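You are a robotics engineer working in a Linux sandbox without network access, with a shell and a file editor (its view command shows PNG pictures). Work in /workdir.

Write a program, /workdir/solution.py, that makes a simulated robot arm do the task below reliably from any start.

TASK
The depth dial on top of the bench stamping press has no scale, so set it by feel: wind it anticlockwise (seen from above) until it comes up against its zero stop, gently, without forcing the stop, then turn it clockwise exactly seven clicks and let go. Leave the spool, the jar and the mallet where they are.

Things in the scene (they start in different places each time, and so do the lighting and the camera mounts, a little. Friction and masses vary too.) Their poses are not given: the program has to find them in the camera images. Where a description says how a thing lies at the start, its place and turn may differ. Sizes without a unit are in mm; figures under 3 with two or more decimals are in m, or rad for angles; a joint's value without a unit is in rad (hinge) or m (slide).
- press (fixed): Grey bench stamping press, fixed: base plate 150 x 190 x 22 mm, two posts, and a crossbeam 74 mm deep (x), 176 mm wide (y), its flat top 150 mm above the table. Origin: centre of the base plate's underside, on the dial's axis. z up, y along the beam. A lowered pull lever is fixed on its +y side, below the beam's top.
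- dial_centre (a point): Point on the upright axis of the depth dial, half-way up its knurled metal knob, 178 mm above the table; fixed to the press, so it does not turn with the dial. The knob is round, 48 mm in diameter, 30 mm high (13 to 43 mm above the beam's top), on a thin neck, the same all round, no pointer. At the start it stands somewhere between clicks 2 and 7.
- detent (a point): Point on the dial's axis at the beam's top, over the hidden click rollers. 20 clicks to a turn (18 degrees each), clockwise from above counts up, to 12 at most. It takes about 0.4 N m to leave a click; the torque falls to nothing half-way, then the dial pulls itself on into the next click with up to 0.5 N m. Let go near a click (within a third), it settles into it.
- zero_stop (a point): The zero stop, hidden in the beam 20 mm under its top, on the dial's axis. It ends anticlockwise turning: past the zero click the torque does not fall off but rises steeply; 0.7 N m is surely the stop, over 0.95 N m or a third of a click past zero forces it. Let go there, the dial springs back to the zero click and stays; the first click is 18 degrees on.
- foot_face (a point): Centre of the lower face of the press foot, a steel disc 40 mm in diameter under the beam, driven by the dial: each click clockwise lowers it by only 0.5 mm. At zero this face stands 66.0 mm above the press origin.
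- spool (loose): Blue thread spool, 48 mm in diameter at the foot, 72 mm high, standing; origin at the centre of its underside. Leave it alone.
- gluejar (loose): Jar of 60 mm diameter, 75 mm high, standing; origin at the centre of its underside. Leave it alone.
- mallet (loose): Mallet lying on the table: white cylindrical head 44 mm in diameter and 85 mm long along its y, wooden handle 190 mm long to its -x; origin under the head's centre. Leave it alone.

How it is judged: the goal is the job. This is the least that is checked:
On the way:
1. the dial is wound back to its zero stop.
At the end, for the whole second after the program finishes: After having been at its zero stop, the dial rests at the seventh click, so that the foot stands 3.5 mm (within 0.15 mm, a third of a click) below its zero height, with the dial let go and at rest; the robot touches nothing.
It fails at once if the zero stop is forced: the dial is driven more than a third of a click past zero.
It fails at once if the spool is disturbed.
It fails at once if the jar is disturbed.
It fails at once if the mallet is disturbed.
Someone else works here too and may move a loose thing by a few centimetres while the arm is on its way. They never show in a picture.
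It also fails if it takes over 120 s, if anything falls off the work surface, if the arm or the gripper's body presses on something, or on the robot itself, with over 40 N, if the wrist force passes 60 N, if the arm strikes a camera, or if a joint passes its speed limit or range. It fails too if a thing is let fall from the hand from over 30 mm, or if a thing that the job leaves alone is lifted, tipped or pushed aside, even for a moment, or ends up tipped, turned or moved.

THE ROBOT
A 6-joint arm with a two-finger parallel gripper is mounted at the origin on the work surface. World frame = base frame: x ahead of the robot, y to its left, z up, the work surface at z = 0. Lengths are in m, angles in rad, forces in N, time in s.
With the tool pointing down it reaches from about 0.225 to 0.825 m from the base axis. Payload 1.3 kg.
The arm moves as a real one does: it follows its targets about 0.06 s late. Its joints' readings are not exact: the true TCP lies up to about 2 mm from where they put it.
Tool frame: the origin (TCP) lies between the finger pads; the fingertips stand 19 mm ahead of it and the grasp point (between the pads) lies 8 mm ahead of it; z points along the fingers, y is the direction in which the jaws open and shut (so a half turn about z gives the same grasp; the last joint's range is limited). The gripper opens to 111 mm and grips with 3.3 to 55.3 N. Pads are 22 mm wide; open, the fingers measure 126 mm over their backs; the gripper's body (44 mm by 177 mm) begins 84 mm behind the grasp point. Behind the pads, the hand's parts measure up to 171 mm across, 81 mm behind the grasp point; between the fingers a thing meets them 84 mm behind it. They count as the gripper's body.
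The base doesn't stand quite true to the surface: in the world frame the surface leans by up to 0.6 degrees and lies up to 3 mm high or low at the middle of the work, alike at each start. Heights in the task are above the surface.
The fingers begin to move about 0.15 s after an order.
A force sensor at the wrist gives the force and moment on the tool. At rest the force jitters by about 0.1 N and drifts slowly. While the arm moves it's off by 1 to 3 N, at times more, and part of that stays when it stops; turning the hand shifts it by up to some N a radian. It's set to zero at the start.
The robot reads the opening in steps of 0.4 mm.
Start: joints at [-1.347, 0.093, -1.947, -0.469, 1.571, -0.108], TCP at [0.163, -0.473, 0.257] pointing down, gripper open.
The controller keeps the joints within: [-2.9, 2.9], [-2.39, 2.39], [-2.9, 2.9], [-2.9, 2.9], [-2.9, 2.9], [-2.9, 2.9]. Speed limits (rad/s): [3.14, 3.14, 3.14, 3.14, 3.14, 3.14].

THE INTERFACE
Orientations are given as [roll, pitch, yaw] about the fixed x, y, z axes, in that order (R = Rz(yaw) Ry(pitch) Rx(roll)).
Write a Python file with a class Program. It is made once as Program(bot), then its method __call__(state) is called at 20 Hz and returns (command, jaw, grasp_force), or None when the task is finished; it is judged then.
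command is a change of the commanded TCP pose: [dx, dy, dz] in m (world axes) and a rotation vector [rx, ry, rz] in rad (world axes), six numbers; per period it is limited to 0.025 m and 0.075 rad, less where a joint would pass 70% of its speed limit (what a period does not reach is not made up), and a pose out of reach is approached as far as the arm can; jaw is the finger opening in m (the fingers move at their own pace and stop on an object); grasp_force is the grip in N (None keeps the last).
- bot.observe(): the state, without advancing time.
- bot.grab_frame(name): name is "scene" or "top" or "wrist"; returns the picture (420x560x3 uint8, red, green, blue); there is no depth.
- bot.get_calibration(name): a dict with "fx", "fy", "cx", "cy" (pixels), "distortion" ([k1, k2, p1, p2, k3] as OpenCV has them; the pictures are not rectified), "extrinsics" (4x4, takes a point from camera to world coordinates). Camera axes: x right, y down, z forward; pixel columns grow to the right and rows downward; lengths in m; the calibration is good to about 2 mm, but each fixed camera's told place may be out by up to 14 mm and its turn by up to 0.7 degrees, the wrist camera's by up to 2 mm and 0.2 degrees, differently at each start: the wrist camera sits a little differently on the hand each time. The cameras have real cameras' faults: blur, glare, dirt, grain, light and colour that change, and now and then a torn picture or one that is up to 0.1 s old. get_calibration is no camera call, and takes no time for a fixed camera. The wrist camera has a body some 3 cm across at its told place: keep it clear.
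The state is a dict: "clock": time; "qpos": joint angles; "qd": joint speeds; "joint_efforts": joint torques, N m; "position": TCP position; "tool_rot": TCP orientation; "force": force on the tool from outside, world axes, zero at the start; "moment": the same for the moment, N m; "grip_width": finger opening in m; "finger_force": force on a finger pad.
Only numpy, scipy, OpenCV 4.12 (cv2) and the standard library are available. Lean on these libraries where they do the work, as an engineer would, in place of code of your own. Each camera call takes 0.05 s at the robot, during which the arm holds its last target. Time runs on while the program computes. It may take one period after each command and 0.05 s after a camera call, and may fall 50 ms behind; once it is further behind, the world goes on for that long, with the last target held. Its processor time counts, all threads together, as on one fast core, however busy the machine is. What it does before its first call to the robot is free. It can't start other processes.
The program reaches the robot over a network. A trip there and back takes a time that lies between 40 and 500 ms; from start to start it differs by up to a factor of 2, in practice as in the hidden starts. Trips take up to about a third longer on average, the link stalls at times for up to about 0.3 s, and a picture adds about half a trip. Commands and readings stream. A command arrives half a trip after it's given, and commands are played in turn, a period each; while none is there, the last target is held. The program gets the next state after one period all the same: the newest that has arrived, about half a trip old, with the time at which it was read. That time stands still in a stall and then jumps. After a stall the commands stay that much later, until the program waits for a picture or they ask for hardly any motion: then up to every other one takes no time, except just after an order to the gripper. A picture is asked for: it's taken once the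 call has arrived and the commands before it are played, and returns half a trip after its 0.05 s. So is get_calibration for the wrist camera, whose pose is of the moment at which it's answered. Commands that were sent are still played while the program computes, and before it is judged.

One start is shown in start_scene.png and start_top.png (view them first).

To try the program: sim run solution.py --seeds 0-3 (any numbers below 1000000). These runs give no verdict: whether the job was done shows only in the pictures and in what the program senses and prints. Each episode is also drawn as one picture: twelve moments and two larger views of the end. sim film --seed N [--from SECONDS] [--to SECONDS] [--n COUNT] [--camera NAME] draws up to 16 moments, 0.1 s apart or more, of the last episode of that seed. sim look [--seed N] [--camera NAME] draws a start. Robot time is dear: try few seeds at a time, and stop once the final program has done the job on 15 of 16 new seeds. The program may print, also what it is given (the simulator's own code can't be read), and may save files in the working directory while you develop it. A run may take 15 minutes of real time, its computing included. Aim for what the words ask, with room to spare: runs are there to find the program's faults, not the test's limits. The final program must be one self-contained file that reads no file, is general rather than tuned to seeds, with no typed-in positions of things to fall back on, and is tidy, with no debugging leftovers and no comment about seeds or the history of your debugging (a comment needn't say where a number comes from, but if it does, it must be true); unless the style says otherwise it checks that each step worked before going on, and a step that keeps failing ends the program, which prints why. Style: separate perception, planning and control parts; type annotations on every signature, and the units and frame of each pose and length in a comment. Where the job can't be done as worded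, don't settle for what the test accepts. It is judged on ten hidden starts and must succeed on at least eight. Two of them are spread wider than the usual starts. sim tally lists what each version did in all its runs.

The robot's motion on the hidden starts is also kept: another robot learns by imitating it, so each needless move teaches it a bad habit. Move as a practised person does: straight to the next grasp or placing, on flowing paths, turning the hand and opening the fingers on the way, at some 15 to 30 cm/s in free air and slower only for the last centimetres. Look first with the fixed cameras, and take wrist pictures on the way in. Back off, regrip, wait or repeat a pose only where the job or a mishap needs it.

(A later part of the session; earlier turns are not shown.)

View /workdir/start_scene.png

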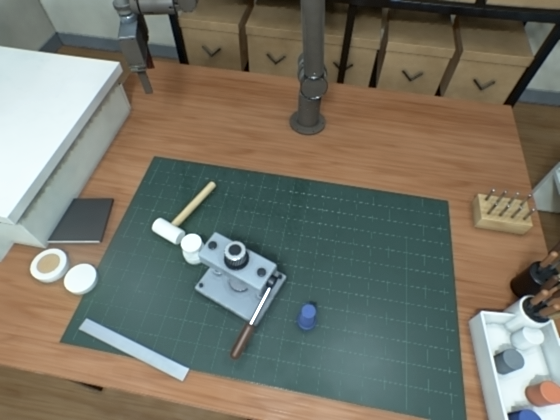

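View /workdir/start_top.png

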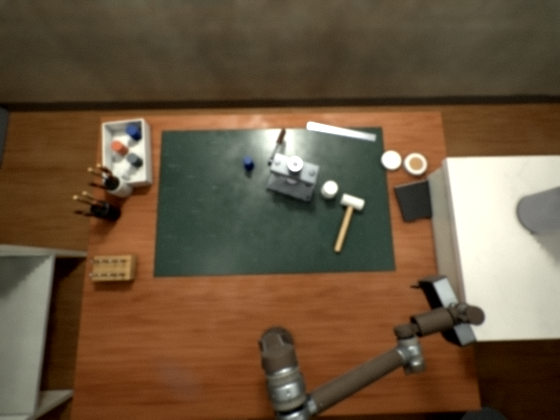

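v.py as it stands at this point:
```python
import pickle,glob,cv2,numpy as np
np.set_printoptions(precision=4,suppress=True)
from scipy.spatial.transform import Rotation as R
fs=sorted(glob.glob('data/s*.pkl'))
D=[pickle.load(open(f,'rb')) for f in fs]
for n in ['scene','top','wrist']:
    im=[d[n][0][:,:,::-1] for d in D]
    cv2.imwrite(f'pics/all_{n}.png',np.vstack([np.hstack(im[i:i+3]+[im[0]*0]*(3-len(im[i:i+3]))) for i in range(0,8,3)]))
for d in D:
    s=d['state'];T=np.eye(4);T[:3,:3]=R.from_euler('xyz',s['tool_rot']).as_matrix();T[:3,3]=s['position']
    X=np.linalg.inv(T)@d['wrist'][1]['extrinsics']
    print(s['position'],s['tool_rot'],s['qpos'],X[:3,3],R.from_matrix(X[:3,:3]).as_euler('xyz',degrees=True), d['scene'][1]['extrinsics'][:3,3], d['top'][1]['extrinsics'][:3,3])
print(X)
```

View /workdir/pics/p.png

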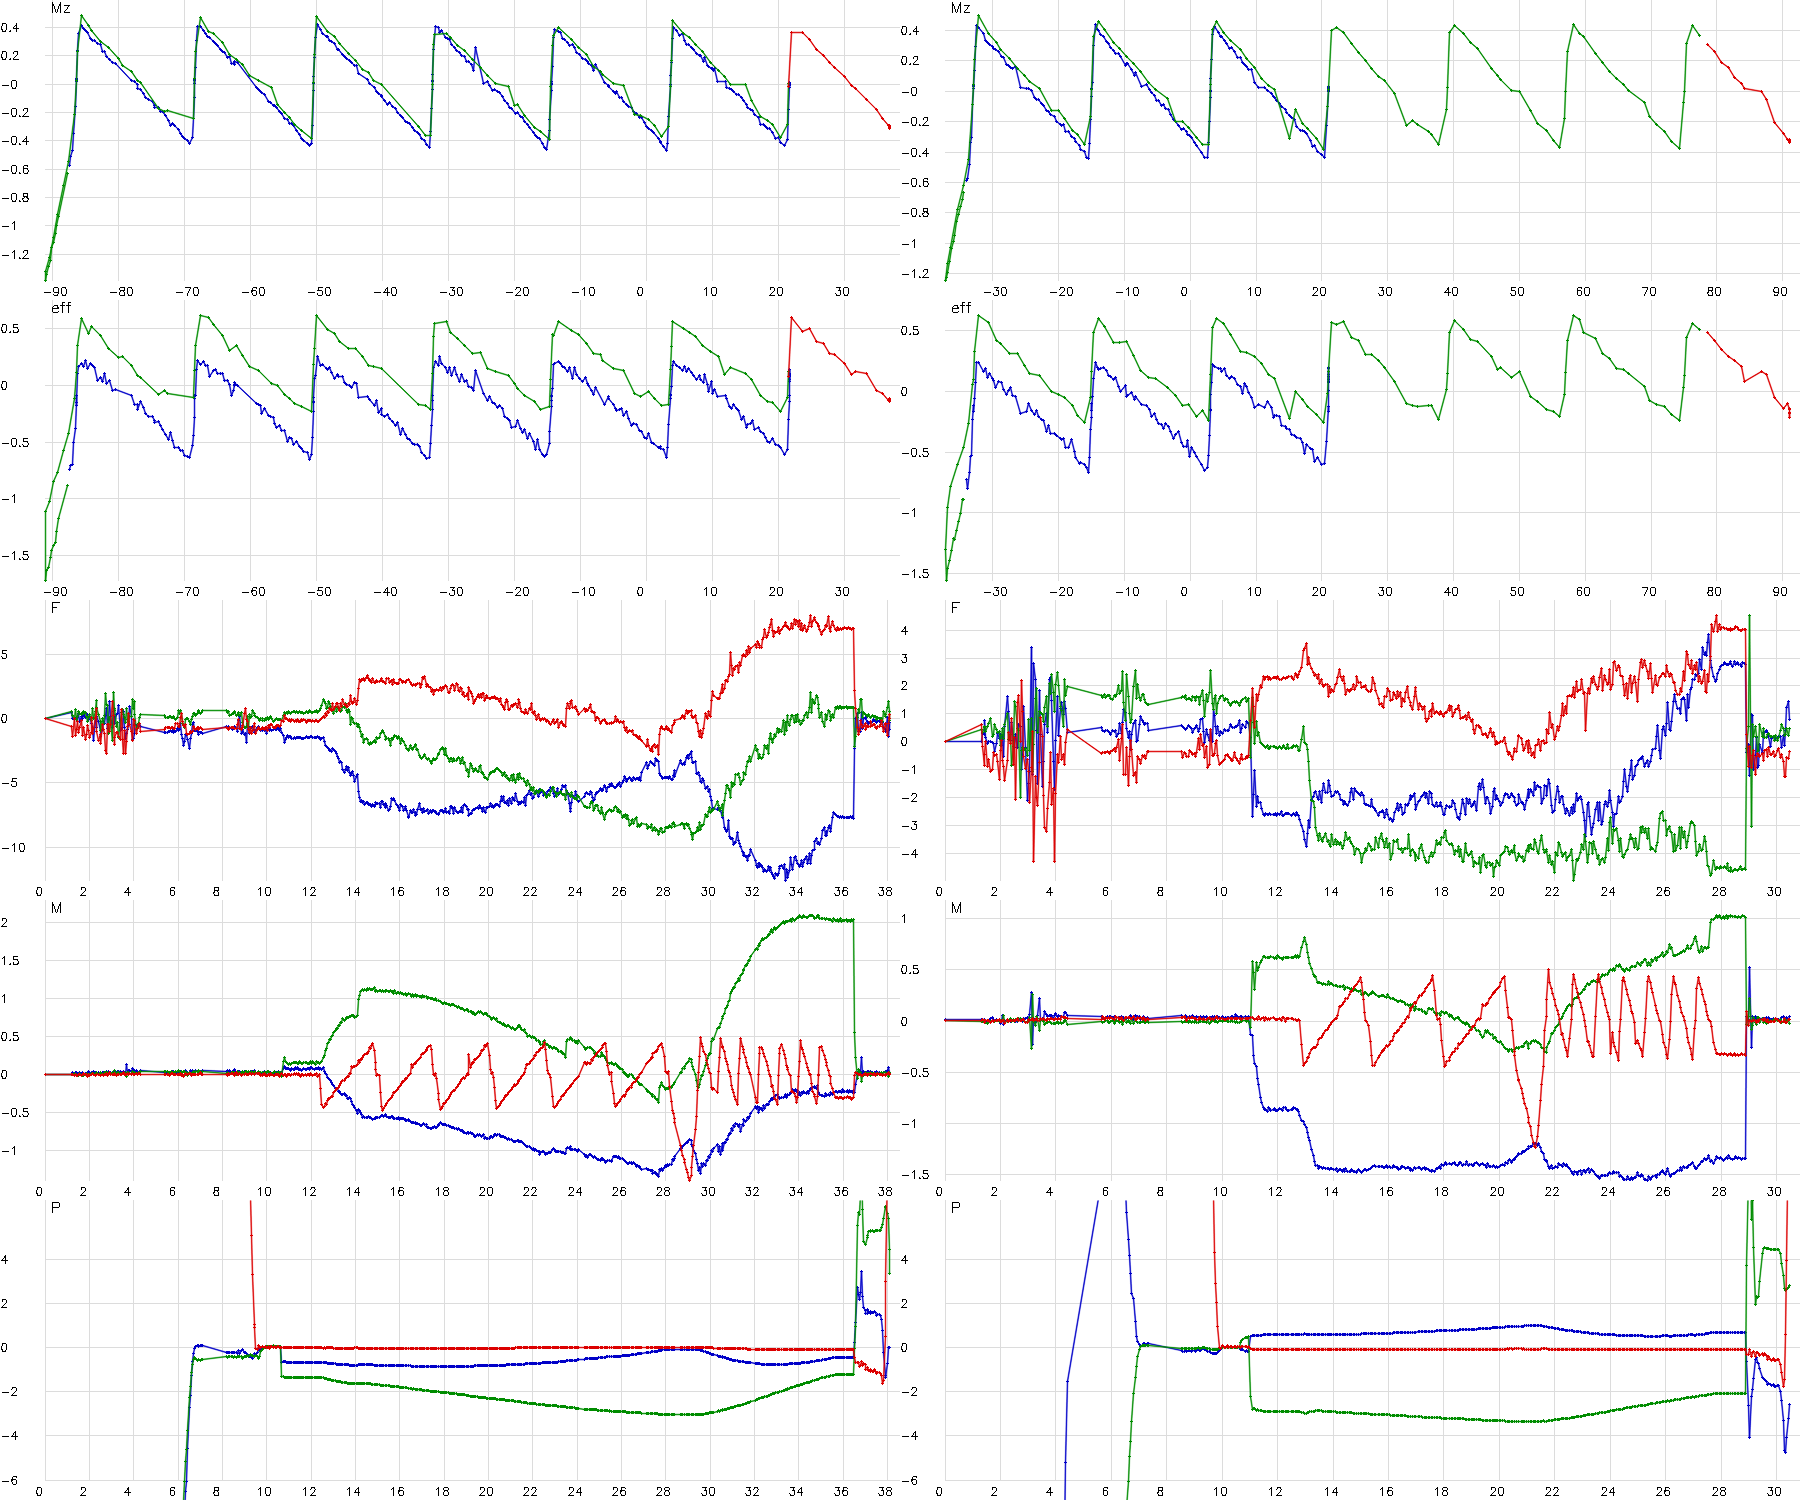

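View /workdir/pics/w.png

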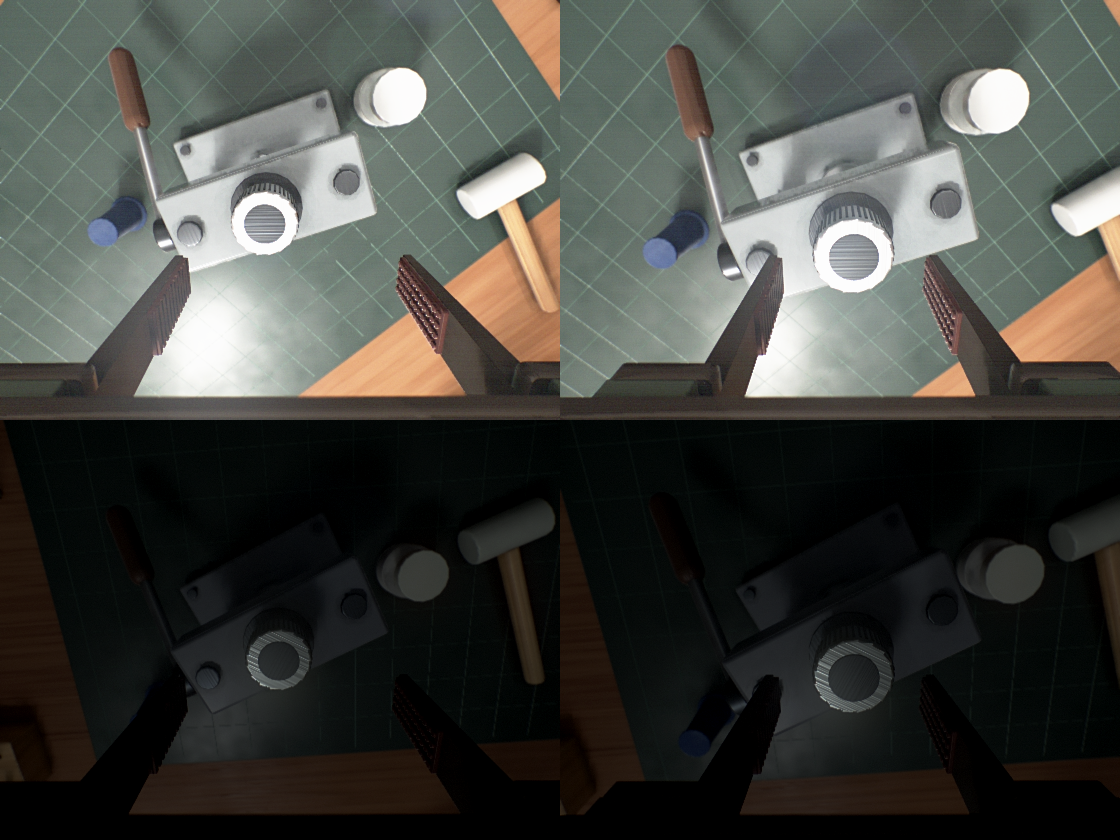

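```bash
cd /workdir; cat > n.py <<'E'
import pickle,sys,numpy as np
np.set_printoptions(precision=3,suppress=True,linewidth=200)
for f in ['2636','2637']:
    d=pickle.load(open(f'data/e{f}.pkl','rb'));L=d['log']
    g=lambda k:np.array([l[1][k] for l in L]);tag=np.array([l[0] for l in L]);t=g('clock');q=np.degrees(g('qpos')[:,5]);yaw=np.degrees(g('tool_rot')[:,2]);M=g('moment')
    i=np.where(tag=='grip')[0];P=(g('position')-g('position')[i[0]])*1e3
    print('grip')
    for k in i[:30]:print(f'{t[k]:.2f}',P[k],np.degrees(g('tool_rot')[k]),g('force')[k],M[k],g('grip_width')[k].round(4),g('finger_force')[k].round(1))
    i=np.where(tag=='ccw')[0]
    for k in list(i[:20])+list(range(i[-1]-12,i[-1]+30)):print(f'{t[k]:.2f} {q[k]:.2f} {yaw[k]:.2f} {M[k,2]:.3f}',tag[k])
    print(np.unique(np.diff(t).round(2),return_counts=True))
    print(d['wst']['position'],d['wst2']['position'],d['wst']['clock'],d['wst2']['clock'])
E
python3 n.py
```

```text
grip
9.88 [0. 0. 0.] [179.998  -0.02  -44.069] [-0.891 -0.14  -0.814] [0.043 0.033 0.013] 0.0749 0.0
9.94 [0.036 0.019 0.048] [180.     -0.028 -44.065] [-0.832  0.014 -0.671] [ 0.033  0.023 -0.012] 0.0749 0.0
9.97 [ 0.004  0.039 -0.011] [179.997  -0.019 -44.064] [-1.115 -0.036 -0.681] [ 0.008  0.031 -0.006] 0.0749 0.0
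10.03 [ 0.012  0.049 -0.005] [179.998  -0.019 -44.063] [-0.93   0.073 -0.955] [ 0.036  0.04  -0.014] 0.0749 0.0
10.09 [0.04  0.049 0.039] [179.999  -0.026 -44.061] [-0.842 -0.086 -0.513] [0.025 0.042 0.   ] 0.0749 0.0
10.14 [ 0.002  0.065 -0.025] [179.995  -0.017 -44.061] [-0.89   0.066 -0.674] [ 0.017  0.032 -0.013] 0.0749 0.0
10.19 [0.036 0.054 0.031] [179.999  -0.025 -44.061] [-0.813  0.172 -0.479] [0.034 0.021 0.012] 0.0749 0.0
10.22 [0.045 0.055 0.046] [-180.      -0.027  -44.061] [-0.935  0.041 -0.491] [ 0.017  0.022 -0.003] 0.0749 0.0
10.29 [ 0.007  0.068 -0.021] [179.996  -0.017 -44.061] [-0.837 -0.187 -0.663] [ 0.016  0.034 -0.006] 0.0749 0.0
10.33 [0.033 0.059 0.024] [179.999  -0.024 -44.061] [-0.737 -0.119 -0.695] [ 0.029  0.036 -0.01 ] 0.0749 0.0
10.39 [0.031 0.062 0.019] [179.998  -0.023 -44.061] [-0.814 -0.036 -0.723] [ 0.018  0.032 -0.   ] 0.0749 0.0
10.44 [ 0.01   0.067 -0.016] [179.996  -0.018 -44.061] [-0.868  0.043 -0.566] [0.025 0.021 0.006] 0.0749 0.0
10.48 [0.035 0.058 0.028] [179.999  -0.024 -44.061] [-0.686 -0.042 -0.553] [0.035 0.033 0.002] 0.0737 0.0
10.53 [0.033 0.061 0.023] [179.999  -0.024 -44.061] [-0.748 -0.031 -0.557] [ 0.037  0.028 -0.003] 0.0687 0.0
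10.57 [ 0.013  0.067 -0.01 ] [179.997  -0.019 -44.061] [-0.887 -0.105 -0.631] [ 0.023  0.033 -0.019] 0.0641 0.0
10.62 [0.032 0.059 0.021] [179.998  -0.024 -44.061] [-0.766 -0.076 -0.521] [0.029 0.03  0.   ] 0.0552 0.0
10.68 [-0.671 -1.329 -0.015] [179.581  -0.177 -44.135] [-1.068 -0.142 -0.138] [ 0.024 -0.029  0.018] 0.0475 50.0
10.74 [-0.653 -1.336 -0.018] [179.573  -0.173 -44.138] [-1.343  0.252 -0.243] [ 0.078  0.167 -0.007] 0.0475 49.9
10.79 [-0.655 -1.345 -0.018] [179.591  -0.166 -44.139] [-1.864  0.467  0.222] [ 0.108  0.223 -0.002] 0.0475 49.9
10.83 [-0.655 -1.337 -0.022] [179.578  -0.174 -44.138] [-1.627  0.413  0.049] [ 0.087  0.168 -0.004] 0.0475 49.9
10.88 [-0.658 -1.342 -0.02 ] [179.585  -0.171 -44.139] [-1.484  0.508  0.025] [ 0.078  0.162 -0.027] 0.0475 49.9
10.92 [-0.659 -1.339 -0.021] [179.582  -0.173 -44.139] [-1.332  0.438 -0.053] [0.077 0.146 0.008] 0.0475 49.9
10.99 [-0.66  -1.34  -0.019] [179.585  -0.173 -44.139] [-1.442  0.58  -0.175] [0.079 0.128 0.004] 0.0475 49.9
11.04 [-0.66  -1.338 -0.02 ] [179.585  -0.173 -44.138] [-1.385  0.513 -0.091] [ 0.072  0.143 -0.003] 0.0475 49.9
11.08 [-0.66  -1.339 -0.02 ] [179.582  -0.174 -44.139] [-1.39   0.408 -0.229] [ 0.052  0.138 -0.009] 0.0475 49.9
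11.14 [-0.659 -1.339 -0.02 ] [179.585  -0.172 -44.139] [-1.558  0.471 -0.043] [0.088 0.152 0.002] 0.0475 49.9
11.19 [-0.659 -1.34  -0.021] [179.583  -0.173 -44.139] [-1.523  0.56  -0.107] [ 0.071  0.154 -0.001] 0.0475 49.9
11.24 [-0.658 -1.339 -0.019] [179.583  -0.174 -44.138] [-1.444  0.54  -0.193] [0.07  0.157 0.012] 0.0475 49.9
11.29 [-0.66  -1.34  -0.022] [179.584  -0.172 -44.139] [-1.509  0.5   -0.176] [0.091 0.161 0.001] 0.0475 49.9
11.34 [-0.66  -1.339 -0.021] [179.583  -0.173 -44.138] [-1.464  0.554 -0.201] [0.075 0.163 0.013] 0.0475 49.9
11.88 21.71 -44.14 -0.003 ccw
11.94 21.71 -44.14 -0.007 ccw
11.99 21.71 -44.14 0.012 ccw
12.03 21.71 -44.14 0.002 ccw
12.08 21.71 -44.14 -0.005 ccw
12.14 21.71 -44.14 0.001 ccw
12.18 21.71 -44.14 0.008 ccw
12.23 21.71 -44.14 0.012 ccw
12.28 21.71 -44.14 -0.020 ccw
12.32 21.71 -44.14 -0.008 ccw
12.38 21.71 -44.14 0.007 ccw
12.43 21.56 -44.00 -0.176 ccw
12.48 21.38 -43.82 -0.391 ccw
12.54 20.88 -43.34 -0.434 ccw
12.59 20.39 -42.85 -0.415 ccw
12.63 19.99 -42.46 -0.378 ccw
12.68 19.54 -42.02 -0.385 ccw
12.73 19.10 -41.60 -0.341 ccw
12.79 18.68 -41.18 -0.311 ccw
12.83 18.39 -40.90 -0.314 ccw
27.77 -85.33 62.70 0.392 ccw
27.82 -85.71 63.08 0.414 ccw
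27.88 -86.07 63.44 0.357 ccw
27.93 -86.26 63.62 0.240 ccw
27.99 -86.45 63.81 0.040 ccw
28.03 -86.46 63.82 0.031 ccw
28.09 -86.46 63.82 0.019 ccw
28.12 -86.46 63.82 0.037 ccw
28.18 -86.62 63.97 -0.157 ccw
28.24 -86.84 64.19 -0.350 ccw
28.29 -87.04 64.38 -0.468 ccw
28.33 -87.26 64.60 -0.507 ccw
28.38 -87.48 64.82 -0.573 ccw
28.42 -87.71 65.05 -0.633 cw
28.42 -87.71 65.05 -0.633 cw
28.42 -87.71 65.05 -0.633 cw
28.42 -87.71 65.05 -0.633 cw
28.42 -87.71 65.05 -0.633 cw
28.68 -89.14 66.47 -0.934 cw
28.73 -89.37 66.69 -0.994 cw
28.77 -89.63 66.95 -1.057 cw
28.83 -89.94 67.26 -1.118 cw
28.87 -90.12 67.44 -1.154 cw
28.94 -90.41 67.73 -1.246 cw
28.98 -90.62 67.93 -1.284 cw
29.03 -90.88 68.19 -1.345 cw
29.09 -91.17 68.48 -1.382 cw
29.14 -91.10 68.41 -1.324 cw
29.18 -90.53 67.85 -1.225 cw
29.23 -89.93 67.25 -1.079 cw
29.27 -89.31 66.63 -0.923 cw
29.32 -88.40 65.73 -0.713 cw
29.38 -87.62 64.96 -0.547 cw
29.44 -86.70 64.04 -0.212 cw
29.49 -86.45 63.81 0.027 cw
29.53 -86.29 63.65 0.232 cw
29.58 -85.65 63.03 0.489 cw
29.63 -84.53 61.89 0.413 cw
29.65 -84.17 61.54 0.377 cw
29.72 -82.74 60.10 0.305 cw
29.77 -81.50 58.87 0.260 cw
29.84 -80.06 57.43 0.182 cw
(array([0.  , 0.01, 0.02, 0.03, 0.04, 0.05, 0.06, 0.07, 0.08, 0.09, 0.19, 0.2 , 0.22, 0.26, 0.27, 1.08, 1.21]), array([ 16,   7,  22,  67, 133, 241,  99,  80,  21,   4,   1,   1,   1,   1,   1,   2,   1]))
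[ 0.526 -0.176  0.275] [ 0.526 -0.176  0.275] 4.9833 5.3583
grip
10.23 [0. 0. 0.] [179.995  -0.019  -4.638] [ 0.387  1.4   -0.55 ] [ 0.032 -0.001  0.028] 0.0749 0.0
10.28 [0.032 0.015 0.05 ] [179.999  -0.027  -4.638] [ 0.608  1.314 -0.61 ] [ 0.035 -0.005  0.024] 0.0749 0.0
10.33 [0.037 0.006 0.052] [179.998  -0.027  -4.639] [ 0.543  1.375 -0.689] [0.041 0.001 0.022] 0.0749 0.0
10.38 [0.002 0.006 0.004] [179.996  -0.02   -4.638] [ 0.498  1.415 -0.69 ] [ 0.041 -0.     0.026] 0.0749 0.0
10.43 [0.041 0.01  0.06 ] [179.999  -0.029  -4.639] [ 0.523  1.444 -0.398] [ 0.031 -0.005  0.025] 0.0749 0.0
10.47 [0.039 0.008 0.058] [179.998  -0.028  -4.639] [ 0.528  1.406 -0.582] [ 0.062 -0.014  0.024] 0.0749 0.0
10.50 [0.011 0.007 0.017] [179.996  -0.022  -4.638] [ 0.562  1.457 -0.621] [ 0.048 -0.006  0.024] 0.0749 0.0
10.55 [0.021 0.005 0.03 ] [179.997  -0.024  -4.638] [ 0.57   1.403 -0.667] [ 0.041 -0.019  0.023] 0.0749 0.0
10.62 [0.021 0.011 0.035] [179.99   -0.028  -4.635] [ 0.776  1.314 -0.799] [ 0.025 -0.012  0.021] 0.0749 0.0
10.68 [-0.088  0.246  0.018] [-180.      -0.02    -4.612] [ 0.34   1.399 -0.617] [ 0.044 -0.006  0.022] 0.0749 0.0
10.70 [-0.106  0.337  0.043] [-179.999   -0.024   -4.601] [ 0.474  1.494 -0.459] [ 0.049 -0.006  0.011] 0.0749 0.0
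10.75 [-0.11  0.36  0.05] [179.996  -0.028  -4.596] [ 0.63   1.512 -0.637] [0.035 0.001 0.029] 0.0749 0.0
10.83 [-0.16   0.459  0.037] [179.999  -0.024  -4.586] [ 0.493  1.6   -0.602] [0.043 0.001 0.022] 0.0749 0.0
10.88 [-0.151  0.468  0.054] [179.998  -0.028  -4.585] [ 0.713  1.44  -0.527] [ 0.026 -0.008  0.028] 0.0714 0.0
10.93 [-0.179  0.473  0.02 ] [179.997  -0.022  -4.583] [ 0.683  1.477 -0.577] [0.038 0.006 0.023] 0.0664 0.0
10.97 [-0.177  0.49   0.032] [179.998  -0.024  -4.582] [ 0.635  1.543 -0.487] [ 0.042 -0.007  0.029] 0.0602 0.0
11.03 [ 0.476 -2.233 -0.054] [179.22   -0.314  -4.777] [ 0.14  -0.561  0.76 ] [-0.13  -0.061  0.035] 0.0502 0.0
11.08 [ 0.556 -2.825 -0.094] [179.448  -0.174  -4.825] [-2.703  1.586  1.894] [-0.141  0.58   0.035] 0.0475 49.7
11.13 [ 0.547 -2.784 -0.095] [179.386  -0.202  -4.812] [-1.88   0.685  1.251] [-0.341  0.473  0.026] 0.0475 49.8
11.16 [ 0.528 -2.751 -0.09 ] [179.333  -0.232  -4.81 ] [-1.049 -0.058  0.51 ] [-0.415  0.31   0.018] 0.0475 49.8
11.22 [ 0.559 -2.831 -0.095] [179.489  -0.155  -4.822] [-2.338  0.736  1.703] [-0.446  0.573  0.026] 0.0475 49.7
11.27 [ 0.551 -2.819 -0.096] [179.473  -0.164  -4.82 ] [-1.979  0.218  1.486] [-0.565  0.495  0.016] 0.0475 49.7
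11.31 [ 0.554 -2.832 -0.096] [179.506  -0.149  -4.823] [-2.187  0.314  1.682] [-0.625  0.521  0.04 ] 0.0475 49.7
11.38 [ 0.559 -2.839 -0.096] [179.531  -0.136  -4.824] [-2.18  -0.047  2.017] [-0.751  0.577  0.015] 0.0475 49.7
11.43 [ 0.565 -2.858 -0.097] [179.571  -0.117  -4.825] [-2.393 -0.05   1.946] [-0.795  0.591  0.022] 0.0475 49.7
11.48 [ 0.569 -2.878 -0.103] [179.614  -0.097  -4.826] [-2.631 -0.15   2.33 ] [-0.847  0.632  0.037] 0.0475 49.6
11.53 [ 0.57  -2.88  -0.101] [179.618  -0.095  -4.826] [-2.646 -0.163  2.235] [-0.872  0.63   0.006] 0.0475 49.6
11.57 [ 0.57  -2.879 -0.102] [179.617  -0.096  -4.826] [-2.583 -0.199  2.301] [-0.867  0.622  0.031] 0.0475 49.6
11.63 [ 0.569 -2.878 -0.101] [179.617  -0.096  -4.826] [-2.613 -0.141  2.347] [-0.882  0.625  0.016] 0.0475 49.6
11.68 [ 0.569 -2.879 -0.102] [179.617  -0.096  -4.826] [-2.604 -0.248  2.248] [-0.849  0.626  0.026] 0.0475 49.6
12.21 21.01 -4.83 0.030 ccw
12.28 21.01 -4.83 -0.001 ccw
12.33 21.01 -4.83 0.028 ccw
12.36 21.01 -4.83 0.022 ccw
12.40 21.01 -4.83 0.025 ccw
12.48 21.01 -4.83 0.022 ccw
12.53 21.01 -4.83 0.022 ccw
12.58 21.01 -4.83 0.012 ccw
12.63 21.01 -4.83 0.015 ccw
12.68 21.01 -4.83 0.001 ccw
12.72 21.01 -4.83 0.005 ccw
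12.74 21.01 -4.83 0.018 ccw
12.78 21.00 -4.82 0.000 ccw
12.87 20.76 -4.63 -0.228 ccw
12.93 20.38 -4.29 -0.438 ccw
12.98 19.89 -3.81 -0.414 ccw
13.03 19.40 -3.31 -0.396 ccw
13.08 18.93 -2.81 -0.358 ccw
13.12 18.57 -2.44 -0.361 ccw
13.16 18.28 -2.14 -0.322 ccw
20.12 -32.11 48.28 0.418 ccw
20.18 -32.48 48.65 0.434 ccw
20.23 -32.68 48.85 0.296 ccw
20.27 -32.84 49.01 0.134 ccw
20.33 -32.95 49.12 0.033 ccw
20.38 -32.95 49.12 0.036 ccw
20.43 -32.95 49.12 0.016 ccw
20.48 -33.06 49.21 -0.088 ccw
20.53 -33.22 49.38 -0.301 ccw
20.56 -33.31 49.46 -0.338 ccw
20.61 -33.50 49.65 -0.485 ccw
20.68 -33.90 50.05 -0.577 ccw
20.70 -33.99 50.14 -0.584 ccw
20.78 -34.46 50.60 -0.665 cw
20.82 -34.64 50.77 -0.711 cw
20.87 -34.91 51.05 -0.757 cw
20.91 -35.14 51.27 -0.812 cw
20.97 -35.46 51.59 -0.858 cw
21.03 -35.82 51.95 -0.948 cw
21.07 -36.00 52.13 -0.990 cw
21.12 -36.28 52.40 -1.033 cw
21.18 -36.59 52.71 -1.123 cw
21.23 -36.91 53.03 -1.192 cw
21.27 -37.09 53.21 -1.227 cw
21.32 -37.26 53.37 -1.241 cw
21.37 -36.95 53.07 -1.131 cw
21.41 -36.38 52.50 -1.027 cw
21.48 -35.35 51.48 -0.777 cw
21.53 -34.42 50.56 -0.619 cw
21.58 -33.63 49.78 -0.447 cw
21.63 -33.07 49.23 -0.088 cw
21.68 -32.95 49.11 0.048 cw
21.71 -32.81 48.97 0.208 cw
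21.76 -32.21 48.38 0.502 cw
21.82 -30.72 46.90 0.382 cw
21.88 -29.47 45.64 0.321 cw
21.92 -28.76 44.93 0.273 cw
21.98 -27.50 43.67 0.214 cw
22.03 -26.25 42.42 0.151 cw
22.08 -25.19 41.35 0.107 cw
22.12 -24.47 40.63 0.067 cw
22.18 -22.98 39.14 0.016 cw
(array([0.  , 0.01, 0.02, 0.03, 0.04, 0.05, 0.06, 0.07, 0.08, 0.09, 0.1 , 1.18, 1.23, 1.31]), array([  2,   2,  16,  52,  96, 218,  78,  48,  15,   2,   6,   1,   1,   1]))
[0.496 0.19  0.276] [0.496 0.19  0.276] 5.1167 5.5583
```

```bash
cd /workdir; cat > solution.py <<'E'
"""Set the depth dial of a stamping press by feel: back to its zero stop, then seven clicks on.

The fixed cameras find the knob roughly, one wrist picture finds it closely, and the hand grips it
from above. Readings and commands are too late for the hand to react to the stop in time, so it is
never ordered further past a click than the stop would bear until that click has been felt to give.

Units are m, rad, N, N m and s. Positions and rotations are in the world (base) frame unless a
comment says otherwise. A "heading" is a turn about the world's z axis, anticlockwise from above.
"""
from __future__ import annotations

from collections import deque
from dataclasses import dataclass
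from typing import Any, Generator, Optional

import cv2
import numpy as np
from scipy.spatial.transform import Rotation

State = dict[str, Any]
Calibration = dict[str, Any]
# Yields one command a period: [dx, dy, dz] in m and a rotation vector in rad, world axes.
Motion = Generator[np.ndarray, None, Any]

PERIOD = 0.05                       # s

# The dial
KNOB_RADIUS = 0.024                 # m
CAP_RADIUS = 0.014                  # m, of the dark disc inside the knob's bright top
KNOB_TOP_Z = 0.193                  # m, world z
KNOB_CENTRE_Z = 0.178               # m, world z
CLICK = np.radians(18.0)            # rad from one click to the next
CLICKS_TO_SET = 7
LOWEST_START_CLICK = 2
CLICK_FLANK = np.radians(0.45)      # rad, hand's turn from a click to its torque peak

# Looking
SEARCH_CORNER = np.array([0.15, -0.60])     # m, world xy: the area searched covers the arm's reach
SEARCH_SIZE = np.array([0.72, 1.20])        # m, along world x and y
CAMERA_DISAGREEMENT = 0.045         # m, most that a fixed camera's fix may lie from another fix
MIN_COARSE_SCORE = 0.3
MIN_FINE_SCORE = 0.5
LOOK_HEIGHT = 0.25                  # m, world z of the TCP for the wrist picture
LOOK_SHORT = 0.05                   # m, TCP short of the knob along tool x: the camera is ahead of it
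LOOK_AGAIN_TURN = -0.3              # rad of heading, for another view of the knob
TRIES = 3

# Moving and gripping
CRUISE_SPEED = 0.28                 # m/s
TURN_SPEED = np.radians(60.0)       # rad/s, hand on the dial
GRASP_Z = KNOB_CENTRE_Z + 0.008     # m, world z of the TCP with the grasp point at mid-knob
CLEAR_Z = KNOB_TOP_Z + 0.045        # m, world z of the TCP with the fingertips clear of the knob
WRIST_AT_GRASP = 0.0                # rad, last joint: leaves room for seven clicks either way
JAW_OPEN = 0.08                     # m
JAW_SHUT = 0.035                    # m
WIDTH_TOLERANCE = 0.003             # m
GRIP_FORCE = 50.0                   # N
BUMP_FORCE = 15.0                   # N
FOLLOW_GAIN = 0.25                  # share of the sideways error given way to in a period

# Feeling
PROBE_DEPTH = np.radians(1.7)       # rad past a click to which the hand goes on trust
TELLING_DEPTH = np.radians(1.3)     # rad past a click from which the torque tells click from stop
NUDGE = np.radians(0.3)             # rad further when the torque is in doubt
CLICK_TORQUE = 0.5                  # N m, below this at the telling depth the click has given
STOP_TORQUE = 0.63                  # N m, above this it is the stop
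MIN_CLICK_MATCH = 0.75              # correlation of the felt torque with the click pattern
SEATED = np.radians(2.0)            # rad from a click within which the dial is let go


class StepFailed(Exception):
    """A step did not work and cannot be put right; the message says why."""


# ------------------------------------------------------------------------------------ perception

def tool_pose(state: State) -> np.ndarray:
    """The 4x4 transform from tool to world coordinates, in m."""
    pose = np.eye(4)
    pose[:3, :3] = Rotation.from_euler("xyz", state["tool_rot"]).as_matrix()
    pose[:3, 3] = state["position"]
    return pose


def wrap(angle: np.ndarray | float, period: float = 2 * np.pi) -> np.ndarray | float:
    """The angle (rad) brought within half a period of zero."""
    return (angle + period / 2) % period - period / 2


@dataclass
class PlaneGrid:
    """A raster on the level plane of the knob's top: columns along world x, rows along world y."""
    corner: np.ndarray      # m, world xy of the first cell
    size: np.ndarray        # m, along world x and y
    step: float             # m per cell

    def rectify(self, picture: np.ndarray, calibration: Calibration) -> np.ndarray:
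        """The picture's grey values, resampled onto the raster."""
        c = calibration
        intrinsics = np.array([[c["fx"], 0, c["cx"]], [0, c["fy"], c["cy"]], [0, 0, 1]])
        cell_to_world = np.array([[self.step, 0, self.corner[0]], [0, self.step, self.corner[1]],
                                  [0, 0, KNOB_TOP_Z], [0, 0, 1]])
        cell_to_camera = np.linalg.inv(c["extrinsics"])[:3] @ cell_to_world
        cells = tuple(int(n) for n in self.size / self.step)
        maps = cv2.initUndistortRectifyMap(intrinsics, np.asarray(c["distortion"]),
                                           np.linalg.inv(cell_to_camera), np.eye(3), cells, cv2.CV_32FC1)
        grey = cv2.cvtColor(picture, cv2.COLOR_RGB2GRAY).astype(np.float32)
        return cv2.remap(grey, *maps, cv2.INTER_LINEAR, borderMode=cv2.BORDER_REPLICATE)

    def ring_score(self, picture: np.ndarray, calibration: Calibration) -> np.ndarray:
        """For each cell, from 0 to 1, how well both edges of the knob's bright ring fit round it."""
        grey = cv2.GaussianBlur(self.rectify(picture, calibration), (0, 0), 0.0008 / self.step)
        reach, softness, grain = 0.007, 0.002, 2.0      # m round an edge, m across it, grey levels
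        half = int(np.ceil((KNOB_RADIUS + reach) / self.step))
        axis = np.arange(-half, half + 1) * self.step
        radius = np.hypot(*np.meshgrid(axis, axis))
        score = np.ones_like(grey)
        for edge, outward_rise in ((CAP_RADIUS, 1.0), (KNOB_RADIUS, -1.0)):
            weight = (np.abs(radius - edge) <= reach).astype(float)
            weight /= weight.sum()
            pattern = np.tanh(outward_rise * (radius - edge) / softness)
            pattern -= np.sum(weight * pattern)
            pattern /= np.sqrt(np.sum(weight * pattern ** 2))
            variance = cv2.filter2D(grey * grey, -1, weight) - cv2.filter2D(grey, -1, weight) ** 2
            correlation = cv2.filter2D(grey, -1, weight * pattern) / np.sqrt(variance.clip(0) + grain ** 2)
            score *= correlation.clip(0)
        return np.sqrt(score)

    def peak(self, score: np.ndarray) -> tuple[np.ndarray, float]:
        """The world xy (m) of the best cell, and its score."""
        _, best, _, cell = cv2.minMaxLoc(score)
        return self.corner + self.step * np.array(cell), best


def find_knob_coarsely(views: list[tuple[np.ndarray, Calibration]]) -> Optional[np.ndarray]:
    """World xy (m) of the ring that both fixed cameras see at the knob's height, if there is one."""
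    grid = PlaneGrid(SEARCH_CORNER, SEARCH_SIZE, 0.0025)
    first, second = (grid.ring_score(*view) for view in views)
    cells = 2 * int(CAMERA_DISAGREEMENT / grid.step) + 1
    nearby = cv2.getStructuringElement(cv2.MORPH_ELLIPSE, (cells, cells))
    first_xy, score = grid.peak(first * cv2.dilate(second, nearby))
    second_xy, _ = grid.peak(second * cv2.dilate(first, nearby))
    if score < MIN_COARSE_SCORE or np.linalg.norm(first_xy - second_xy) > 1.1 * CAMERA_DISAGREEMENT:
        return None
    return (first_xy + second_xy) / 2


def find_knob_closely(picture: np.ndarray, calibration: Calibration, near: np.ndarray) -> Optional[np.ndarray]:
    """World xy (m) of the knob's axis in a wrist picture, sought round `near` (world xy, m)."""
    half = CAMERA_DISAGREEMENT + KNOB_RADIUS + 0.01     # m
    grid = PlaneGrid(near - half, np.full(2, 2 * half), 0.0005)
    knob, score = grid.peak(grid.ring_score(picture, calibration))
    if score < MIN_FINE_SCORE or np.linalg.norm(knob - near) > CAMERA_DISAGREEMENT:
        return None
    return knob


class DialFeel:
    """The dial's torque against the hand's heading, and where that puts the clicks."""

    def __init__(self, torque_bias: float) -> None:
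        self.torque_bias = torque_bias      # N m about world z, read with the hand free
        self.headings: list[float] = []     # rad
        self.torques: list[float] = []      # N m, positive where the dial resists anticlockwise turning

    def resistance(self, state: State) -> float:
        """The torque (N m) with which the dial resists anticlockwise turning."""
        return self.torque_bias - state["moment"][2]

    def record(self, heading: float, state: State) -> None:
        """Keep a reading, unless the hand (heading in rad) has stood still or is on the stop."""
        moved = not self.headings or abs(heading - self.headings[-1]) > CLICK_FLANK / 10
        if moved and self.resistance(state) < CLICK_TORQUE:
            self.headings.append(heading)
            self.torques.append(self.resistance(state))

    def click_near(self, heading: float, span: float) -> Optional[float]:
        """Heading (rad) of the click nearest to `heading`, from the readings within `span` (rad) of it.

        The torque is a sawtooth: a steep flank through each click and a long ramp between them.
        Gives None if the readings do not show that pattern.
        """
        headings, torques = np.array(self.headings), np.array(self.torques)
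        within = np.abs(headings - heading) <= span
        headings, torques = headings[within], torques[within]
        if len(headings) < 6 or np.ptp(headings) < CLICK / 4:
            return None
        candidates = heading + np.linspace(-CLICK / 2, CLICK / 2, 360, endpoint=False)
        past_click = wrap(headings - candidates[:, None], CLICK)
        patterns = np.interp(past_click, [-CLICK / 2, -CLICK_FLANK, CLICK_FLANK, CLICK / 2], [0, -1, 1, 0])
        match = patterns @ torques / (np.linalg.norm(patterns, axis=1) * np.linalg.norm(torques))
        return float(candidates[match.argmax()]) if match.max() >= MIN_CLICK_MATCH else None


# -------------------------------------------------------------------------------------- planning

def ease(duration: float) -> np.ndarray:
    """Minimum-jerk progress from 0 to 1 over `duration` (s), one value a period."""
    t = np.linspace(0, 1, int(np.ceil(duration / PERIOD)) + 1)[1:]
    return t ** 3 * (10 - 15 * t + 6 * t ** 2)


def cruise(length: float, speed: float, ramp: float = 0.6) -> np.ndarray:
    """Progress from 0 to 1 along `length` at `speed` (m and m/s, or rad and rad/s); `ramp` in s."""
    steady = np.ones(max(1, int(np.ceil(length / speed / PERIOD))))
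    rates = np.convolve(steady, np.hanning(round(ramp / PERIOD) + 2)[1:-1])
    return np.cumsum(rates) / rates.sum()


def plan_look(state: State, knob: np.ndarray) -> tuple[np.ndarray, float]:
    """TCP position (world, m) and heading (rad) for the wrist picture of the knob at `knob` (world xy, m)."""
    x, y, _ = state["position"]
    swing = wrap(np.arctan2(knob[1], knob[0]) - np.arctan2(y, x))
    heading = state["tool_rot"][2] + swing + state["qpos"][5] - WRIST_AT_GRASP
    xy = knob - LOOK_SHORT * np.array([np.cos(heading), np.sin(heading)])
    return np.append(xy, LOOK_HEIGHT), heading


def plan_descent(start: np.ndarray, knob: np.ndarray) -> np.ndarray:
    """TCP positions (world, m), one a period, on a curve that ends straight down round the knob."""
    t = ease(1.2)[:, None]
    above, grasp = np.append(knob, start[2]), np.append(knob, GRASP_Z)
    return (1 - t) ** 2 * start + 2 * t * (1 - t) * above + t ** 2 * grasp


def plan_first_probe(click: float, start: float) -> float:
    """Heading (rad) of the first click that may be zero, given any click's heading and the dial's start."""
    earliest = start + (LOWEST_START_CLICK - 0.25) * CLICK
    return click + CLICK * np.ceil((earliest - click) / CLICK)


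# --------------------------------------------------------------------------------------- control

class Arm:
    """Keeps track of the commanded pose of the downward-pointing hand and turns targets into commands."""

    def __init__(self, state: State) -> None:
        self.state = state
        self.position = np.array(state["position"])     # m, world: commanded TCP
        self.heading = float(state["tool_rot"][2])      # rad, commanded, not wrapped
        self.jaw = float(state["grip_width"])           # m
        self.on_knob = False

    @property
    def felt_heading(self) -> float:
        """The heading (rad) in the newest reading, unwrapped like the commanded one."""
        return self.heading + wrap(self.state["tool_rot"][2] - self.heading)

    def anchor(self, state: State) -> None:
        """Take the pose read with the arm free and at rest as the commanded one."""
        self.state = state
        self.position, self.heading = np.array(state["position"]), self.felt_heading

    def command(self, position: np.ndarray, heading: float) -> np.ndarray:
        """The command that takes the hand to `position` (world, m) and `heading` (rad).

        On the knob, the hand gives way sideways to wherever the dial's axis holds it.
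        """
        position = np.array(position)
        if self.on_knob:
            position[:2] += FOLLOW_GAIN * (self.state["position"][:2] - position[:2])
        command = np.concatenate([position - self.position, [0.0, 0.0, heading - self.heading]])
        self.position, self.heading = position, heading
        return command

    def hold(self) -> np.ndarray:
        """The command that keeps the pose."""
        return self.command(self.position, self.heading)

    def move(self, position: np.ndarray, heading: float) -> Motion:
        """Go straight to `position` (world, m), turning to `heading` (rad) on the way."""
        start, shift = self.position, position - self.position
        start_heading, turn = self.heading, heading - self.heading
        lever = 0.2     # m of travel that a turn of one rad counts as
        for share in cruise(max(np.linalg.norm(shift), lever * abs(turn)), CRUISE_SPEED):
            yield self.command(start + share * shift, start_heading + share * turn)

    def turn(self, heading: float, progress: np.ndarray) -> Motion:
        """Turn on the spot to `heading` (rad), by the shares in `progress`."""
        start = self.heading
        for share in progress:
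            yield self.command(self.position, start + share * (heading - start))

    def wait(self, done: Callable[[], bool], limit: float) -> Motion:
        """Hold until `done()`, for at most `limit` (s); returns whether it came about."""
        for _ in range(round(limit / PERIOD)):
            if done():
                return True
            yield self.hold()
        return done()


class Program:
    """Runs the job's steps in turn, one command a period."""

    def __init__(self, bot: Any) -> None:
        self.bot = bot
        self.arm = Arm(bot.observe())
        self.feel = DialFeel(0.0)
        self.free_torques: deque[float] = deque(maxlen=12)      # N m about world z, fingers open
        self.job = self.run()

    def __call__(self, state: State) -> Optional[tuple[np.ndarray, float, float]]:
        self.arm.state = state
        if self.arm.on_knob:
            self.feel.record(self.arm.felt_heading, state)
        elif state["grip_width"] > JAW_OPEN - WIDTH_TOLERANCE:
            self.free_torques.append(state["moment"][2])
        command = next(self.job, None)
        return None if command is None else (command, self.arm.jaw, GRIP_FORCE)

    def run(self) -> Motion:
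        """The whole job."""
        try:
            yield from self.take_knob()
            zero = yield from self.wind_to_stop()
            yield from self.count_up(zero)
            yield from self.let_go()
            print(f"Dial set to click {CLICKS_TO_SET}.")
        except StepFailed as failure:
            print(f"Stopped: {failure}")
            if self.arm.on_knob:
                yield from self.open_fingers()

    def survey(self) -> np.ndarray:
        """World xy (m) of the knob, from the fixed cameras."""
        for _ in range(TRIES):
            knob = find_knob_coarsely([(self.bot.grab_frame(name), self.bot.get_calibration(name))
                                       for name in ("scene", "top")])
            if knob is not None:
                return knob
        raise StepFailed("the fixed cameras do not show the dial's knob.")

    def look_closely(self, near: np.ndarray, calibration: Calibration, mount: np.ndarray) -> Motion:
        """World xy (m) of the knob from the wrist camera; `mount` takes camera to tool coordinates."""
        arm = self.arm
        for attempt in range(TRIES + 1):
            if attempt >= 2:
                yield from arm.move(arm.position, arm.heading + LOOK_AGAIN_TURN)
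            for _ in range(2):      # the arm lags its target, and a picture may be a little old
                yield arm.hold()
            picture = self.bot.grab_frame("wrist")
            arm.anchor(self.bot.observe())
            knob = find_knob_closely(picture, {**calibration, "extrinsics": tool_pose(arm.state) @ mount}, near)
            if knob is not None:
                return knob
        raise StepFailed("the wrist camera does not show the dial's knob.")

    def take_knob(self) -> Motion:
        """Find the knob and grip it from above."""
        arm = self.arm
        knob = self.survey()
        calibration = self.bot.get_calibration("wrist")
        arm.anchor(self.bot.observe())
        mount = np.linalg.inv(tool_pose(arm.state)) @ calibration["extrinsics"]
        look_position, look_heading = plan_look(arm.state, knob)
        arm.jaw = JAW_OPEN
        for _ in range(TRIES):
            yield from arm.move(look_position, look_heading)
            knob = yield from self.look_closely(knob, calibration, mount)
            if (yield from self.descend(knob)) and (yield from self.grip()):
                return
            yield from self.let_go()
        raise StepFailed("the fingers do not get a proper hold of the knob.")

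    def descend(self, knob: np.ndarray) -> Motion:
        """Bring the fingers down round the knob (world xy, m); returns False if they bump into something."""
        arm = self.arm
        free_force = arm.state["force"]
        for position in plan_descent(arm.position, knob):
            if np.linalg.norm(arm.state["force"] - free_force) > BUMP_FORCE:
                return False
            yield arm.command(position, arm.heading)
        return True

    def grip(self) -> Motion:
        """Shut the fingers; returns whether they hold something as wide as the knob."""
        arm = self.arm
        arm.jaw = JAW_SHUT
        held = yield from arm.wait(lambda: arm.state["finger_force"] > 0.8 * GRIP_FORCE, 2.5)
        if not held or abs(arm.state["grip_width"] - 2 * KNOB_RADIUS) > WIDTH_TOLERANCE:
            return False
        self.feel = DialFeel(float(np.median(self.free_torques)))
        arm.on_knob = True
        return True

    def wind_to_stop(self) -> Motion:
        """Wind anticlockwise, a click at a time, until the stop is felt; returns the zero click's heading (rad)."""
        arm, feel = self.arm, self.feel
        start = arm.felt_heading
        click = yield from self.find_clicks(start)
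        for _ in range(CLICKS_TO_SET + 1):
            target = click + PROBE_DEPTH
            yield from arm.turn(target, ease(max(0.3, 0.6 * (target - arm.heading) / CLICK)))
            at_stop, click = yield from self.probe(click)
            if at_stop:
                return click
            click += CLICK
            if arm.state["qpos"][5] - CLICK < -2.85:
                break
        raise StepFailed("no zero stop within the turn that the dial should need.")

    def find_clicks(self, start: float) -> Motion:
        """Wind from `start` (rad) through the part that is surely free; returns the first click that may be zero."""
        arm, feel = self.arm, self.feel
        safe = start + (LOWEST_START_CLICK - 0.25) * CLICK
        yield from arm.turn(safe, ease(1.4))
        yield from arm.wait(lambda: arm.felt_heading > start + CLICK / 2, 2.0)
        click = feel.click_near(start, 2 * CLICK)
        if click is None:
            raise StepFailed("the dial's clicks cannot be felt.")
        return plan_first_probe(click, start)

    def probe(self, click: float) -> Motion:
        """Feel whether the click at about `click` (rad) is the stop; returns that and its heading as felt."""
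        arm, feel = self.arm, self.feel
        for _ in range(TRIES + 1):
            gave = 0
            for _ in range(round(1.5 / PERIOD)):
                if arm.felt_heading > click + CLICK_FLANK:
                    felt = feel.click_near(click, CLICK / 2)
                    click = click if felt is None else felt
                torque = feel.resistance(arm.state)
                if torque > STOP_TORQUE:
                    return True, click
                gave = gave + 1 if arm.felt_heading > click + TELLING_DEPTH and torque < CLICK_TORQUE else 0
                if gave >= 2:
                    return False, click
                yield arm.hold()
            yield from arm.turn(arm.heading + NUDGE, ease(0.15))
        raise StepFailed("the torque does not tell the click from the stop.")

    def count_up(self, zero: float) -> Motion:
        """Turn clockwise from the zero click (heading in rad) into the wanted click, in one sweep."""
        arm = self.arm
        self.feel = feel = DialFeel(self.feel.torque_bias)
        goal = zero - CLICKS_TO_SET * CLICK
        yield from arm.turn(goal, cruise(arm.heading - goal, TURN_SPEED))
        if not (yield from arm.wait(lambda: abs(arm.felt_heading - goal) < SEATED / 2, 2.5)):
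            raise StepFailed("the hand does not get round to the wanted click.")
        clicks = [feel.click_near(goal + n * CLICK, 1.5 * CLICK) for n in range(CLICKS_TO_SET)]
        if any(c is None or abs(c - goal - n * CLICK) > CLICK / 4 for n, c in enumerate(clicks)):
            raise StepFailed("the clicks did not come where they should, so the count is not sure.")
        if abs(clicks[0] - goal) > SEATED:
            yield from arm.turn(clicks[0], ease(0.3))

    def open_fingers(self) -> Motion:
        """Open the fingers; returns whether they have come off the knob."""
        arm = self.arm
        arm.jaw, arm.on_knob = JAW_OPEN, False
        return (yield from arm.wait(lambda: arm.state["grip_width"] > 2 * KNOB_RADIUS + WIDTH_TOLERANCE, 2.5))

    def let_go(self) -> Motion:
        """Open the fingers and lift them clear of the knob."""
        if not (yield from self.open_fingers()):
            raise StepFailed("the fingers do not open.")
        yield from self.arm.move(np.append(self.arm.position[:2], CLEAR_Z), self.arm.heading)
E
sed -i 's/from typing import Any, Generator/from typing import Any, Callable, Generator/' solution.py
cat > tail.py <<'E'

import pickle as _p, os as _os
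_Base=Program
class _Bot:
    def __init__(s,b,d): s.b=b; s.d=d
    def observe(s): return s.b.observe()
    def grab_frame(s,n):
        im=s.b.grab_frame(n); s.d.setdefault('pics',[]).append((n,im,s.b.observe())); return im
    def get_calibration(s,n):
        c=s.b.get_calibration(n); s.d['cal_'+n]=(c,s.b.observe()); return c
class Program(_Base):
    def __init__(s,bot):
        s.d={'log':[]}; super().__init__(_Bot(bot,s.d))
    def __call__(s,st):
        r=super().__call__(st)
        g=s.job; names=[]
        while g is not None and hasattr(g,'gi_code'): names.append(g.gi_code.co_name); g=g.gi_yieldfrom
        s.d['log'].append(('/'.join(names),st,s.arm.position.copy(),s.arm.heading,s.arm.felt_heading,s.feel.torque_bias))
        if r is None:
            f=f'/workdir/data/r{_os.getpid()}.pkl'; _p.dump(s.d,open(f,'wb'))
            L=[l for l in s.d['log'] if 'wind' in l[0] or 'count' in l[0]]
            if L:
                h=np.degrees([l[4] for l in L]); T=np.array([l[5]-l[1]['moment'][2] for l in L]); F=np.array([l[1]['force'] for l in L])
                P=np.array([l[1]['position'] for l in L]); D=[l for l in s.d['log'] if 'descend' in l[0]][-1]
                e=(P[0]-D[2])[:2]*1e3
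                print(_os.getpid(),f'wound {h.max()-h[0]:.2f} back {h.max()-s.d["log"][-1][4]*57.2958:.2f} peakT {T.max():.2f} F {np.linalg.norm(F,axis=1).max():.1f} gripshift {e.round(1)} wander {(np.ptp(P,axis=0)*1e3).round(1)} knob {P[0].round(3)} npics {len(s.d["pics"])}')
        return r
E
cat > off.py <<'E'
import pickle,glob,numpy as np,cv2,time,solution as S
np.set_printoptions(precision=4,suppress=True)
for f in sorted(glob.glob('data/s*.pkl')):
    d=pickle.load(open(f,'rb'));t=time.time();print(S.find_knob_coarsely([d['scene'],d['top']]),time.time()-t)
for f in sorted(glob.glob('data/e*.pkl')):
    d=pickle.load(open(f,'rb'));near=d['wst']['position'][:2]
    for n in['wrist','wrist2']:
        t=time.time();k=S.find_knob_closely(*d[n],near);t=time.time()-t
        g=S.PlaneGrid(k-.04,np.full(2,.08),.0005);im=g.rectify(*d[n]);pol=cv2.warpPolar(im,(70,90),(80,80),70,cv2.WARP_POLAR_LINEAR).mean(0);gr=np.gradient(pol)
        print(k,t,g.peak(g.ring_score(*d[n])),gr[:40].argmax()/2,gr.argmin()/2)
E
python3 off.py
```

```text
[0.4875 0.2038] 0.10371613502502441
[ 0.4537 -0.1887] 0.10104131698608398
[ 0.4512 -0.0775] 0.09674906730651855
[ 0.5388 -0.1712] 0.09815335273742676
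[0.6088 0.0613] 0.0963892936706543
[ 0.5337 -0.0037] 0.10228300094604492
[ 0.6687 -0.0125] 0.1004631519317627
[0.6725 0.055 ] 0.10599350929260254
[ 0.542  -0.1659] 0.029872655868530273 (array([ 0.542 , -0.1659]), 0.8488919734954834) 14.5 23.5
[ 0.5415 -0.1664] 0.027803659439086914 (array([ 0.5415, -0.1664]), 0.8568232655525208) 15.0 23.0
[0.4881 0.1993] 0.028070688247680664 (array([0.4881, 0.1993]), 0.7991755604743958) 15.0 23.0
[0.4871 0.1988] 0.027411699295043945 (array([0.4871, 0.1988]), 0.7428826689720154) 15.5 23.0
```

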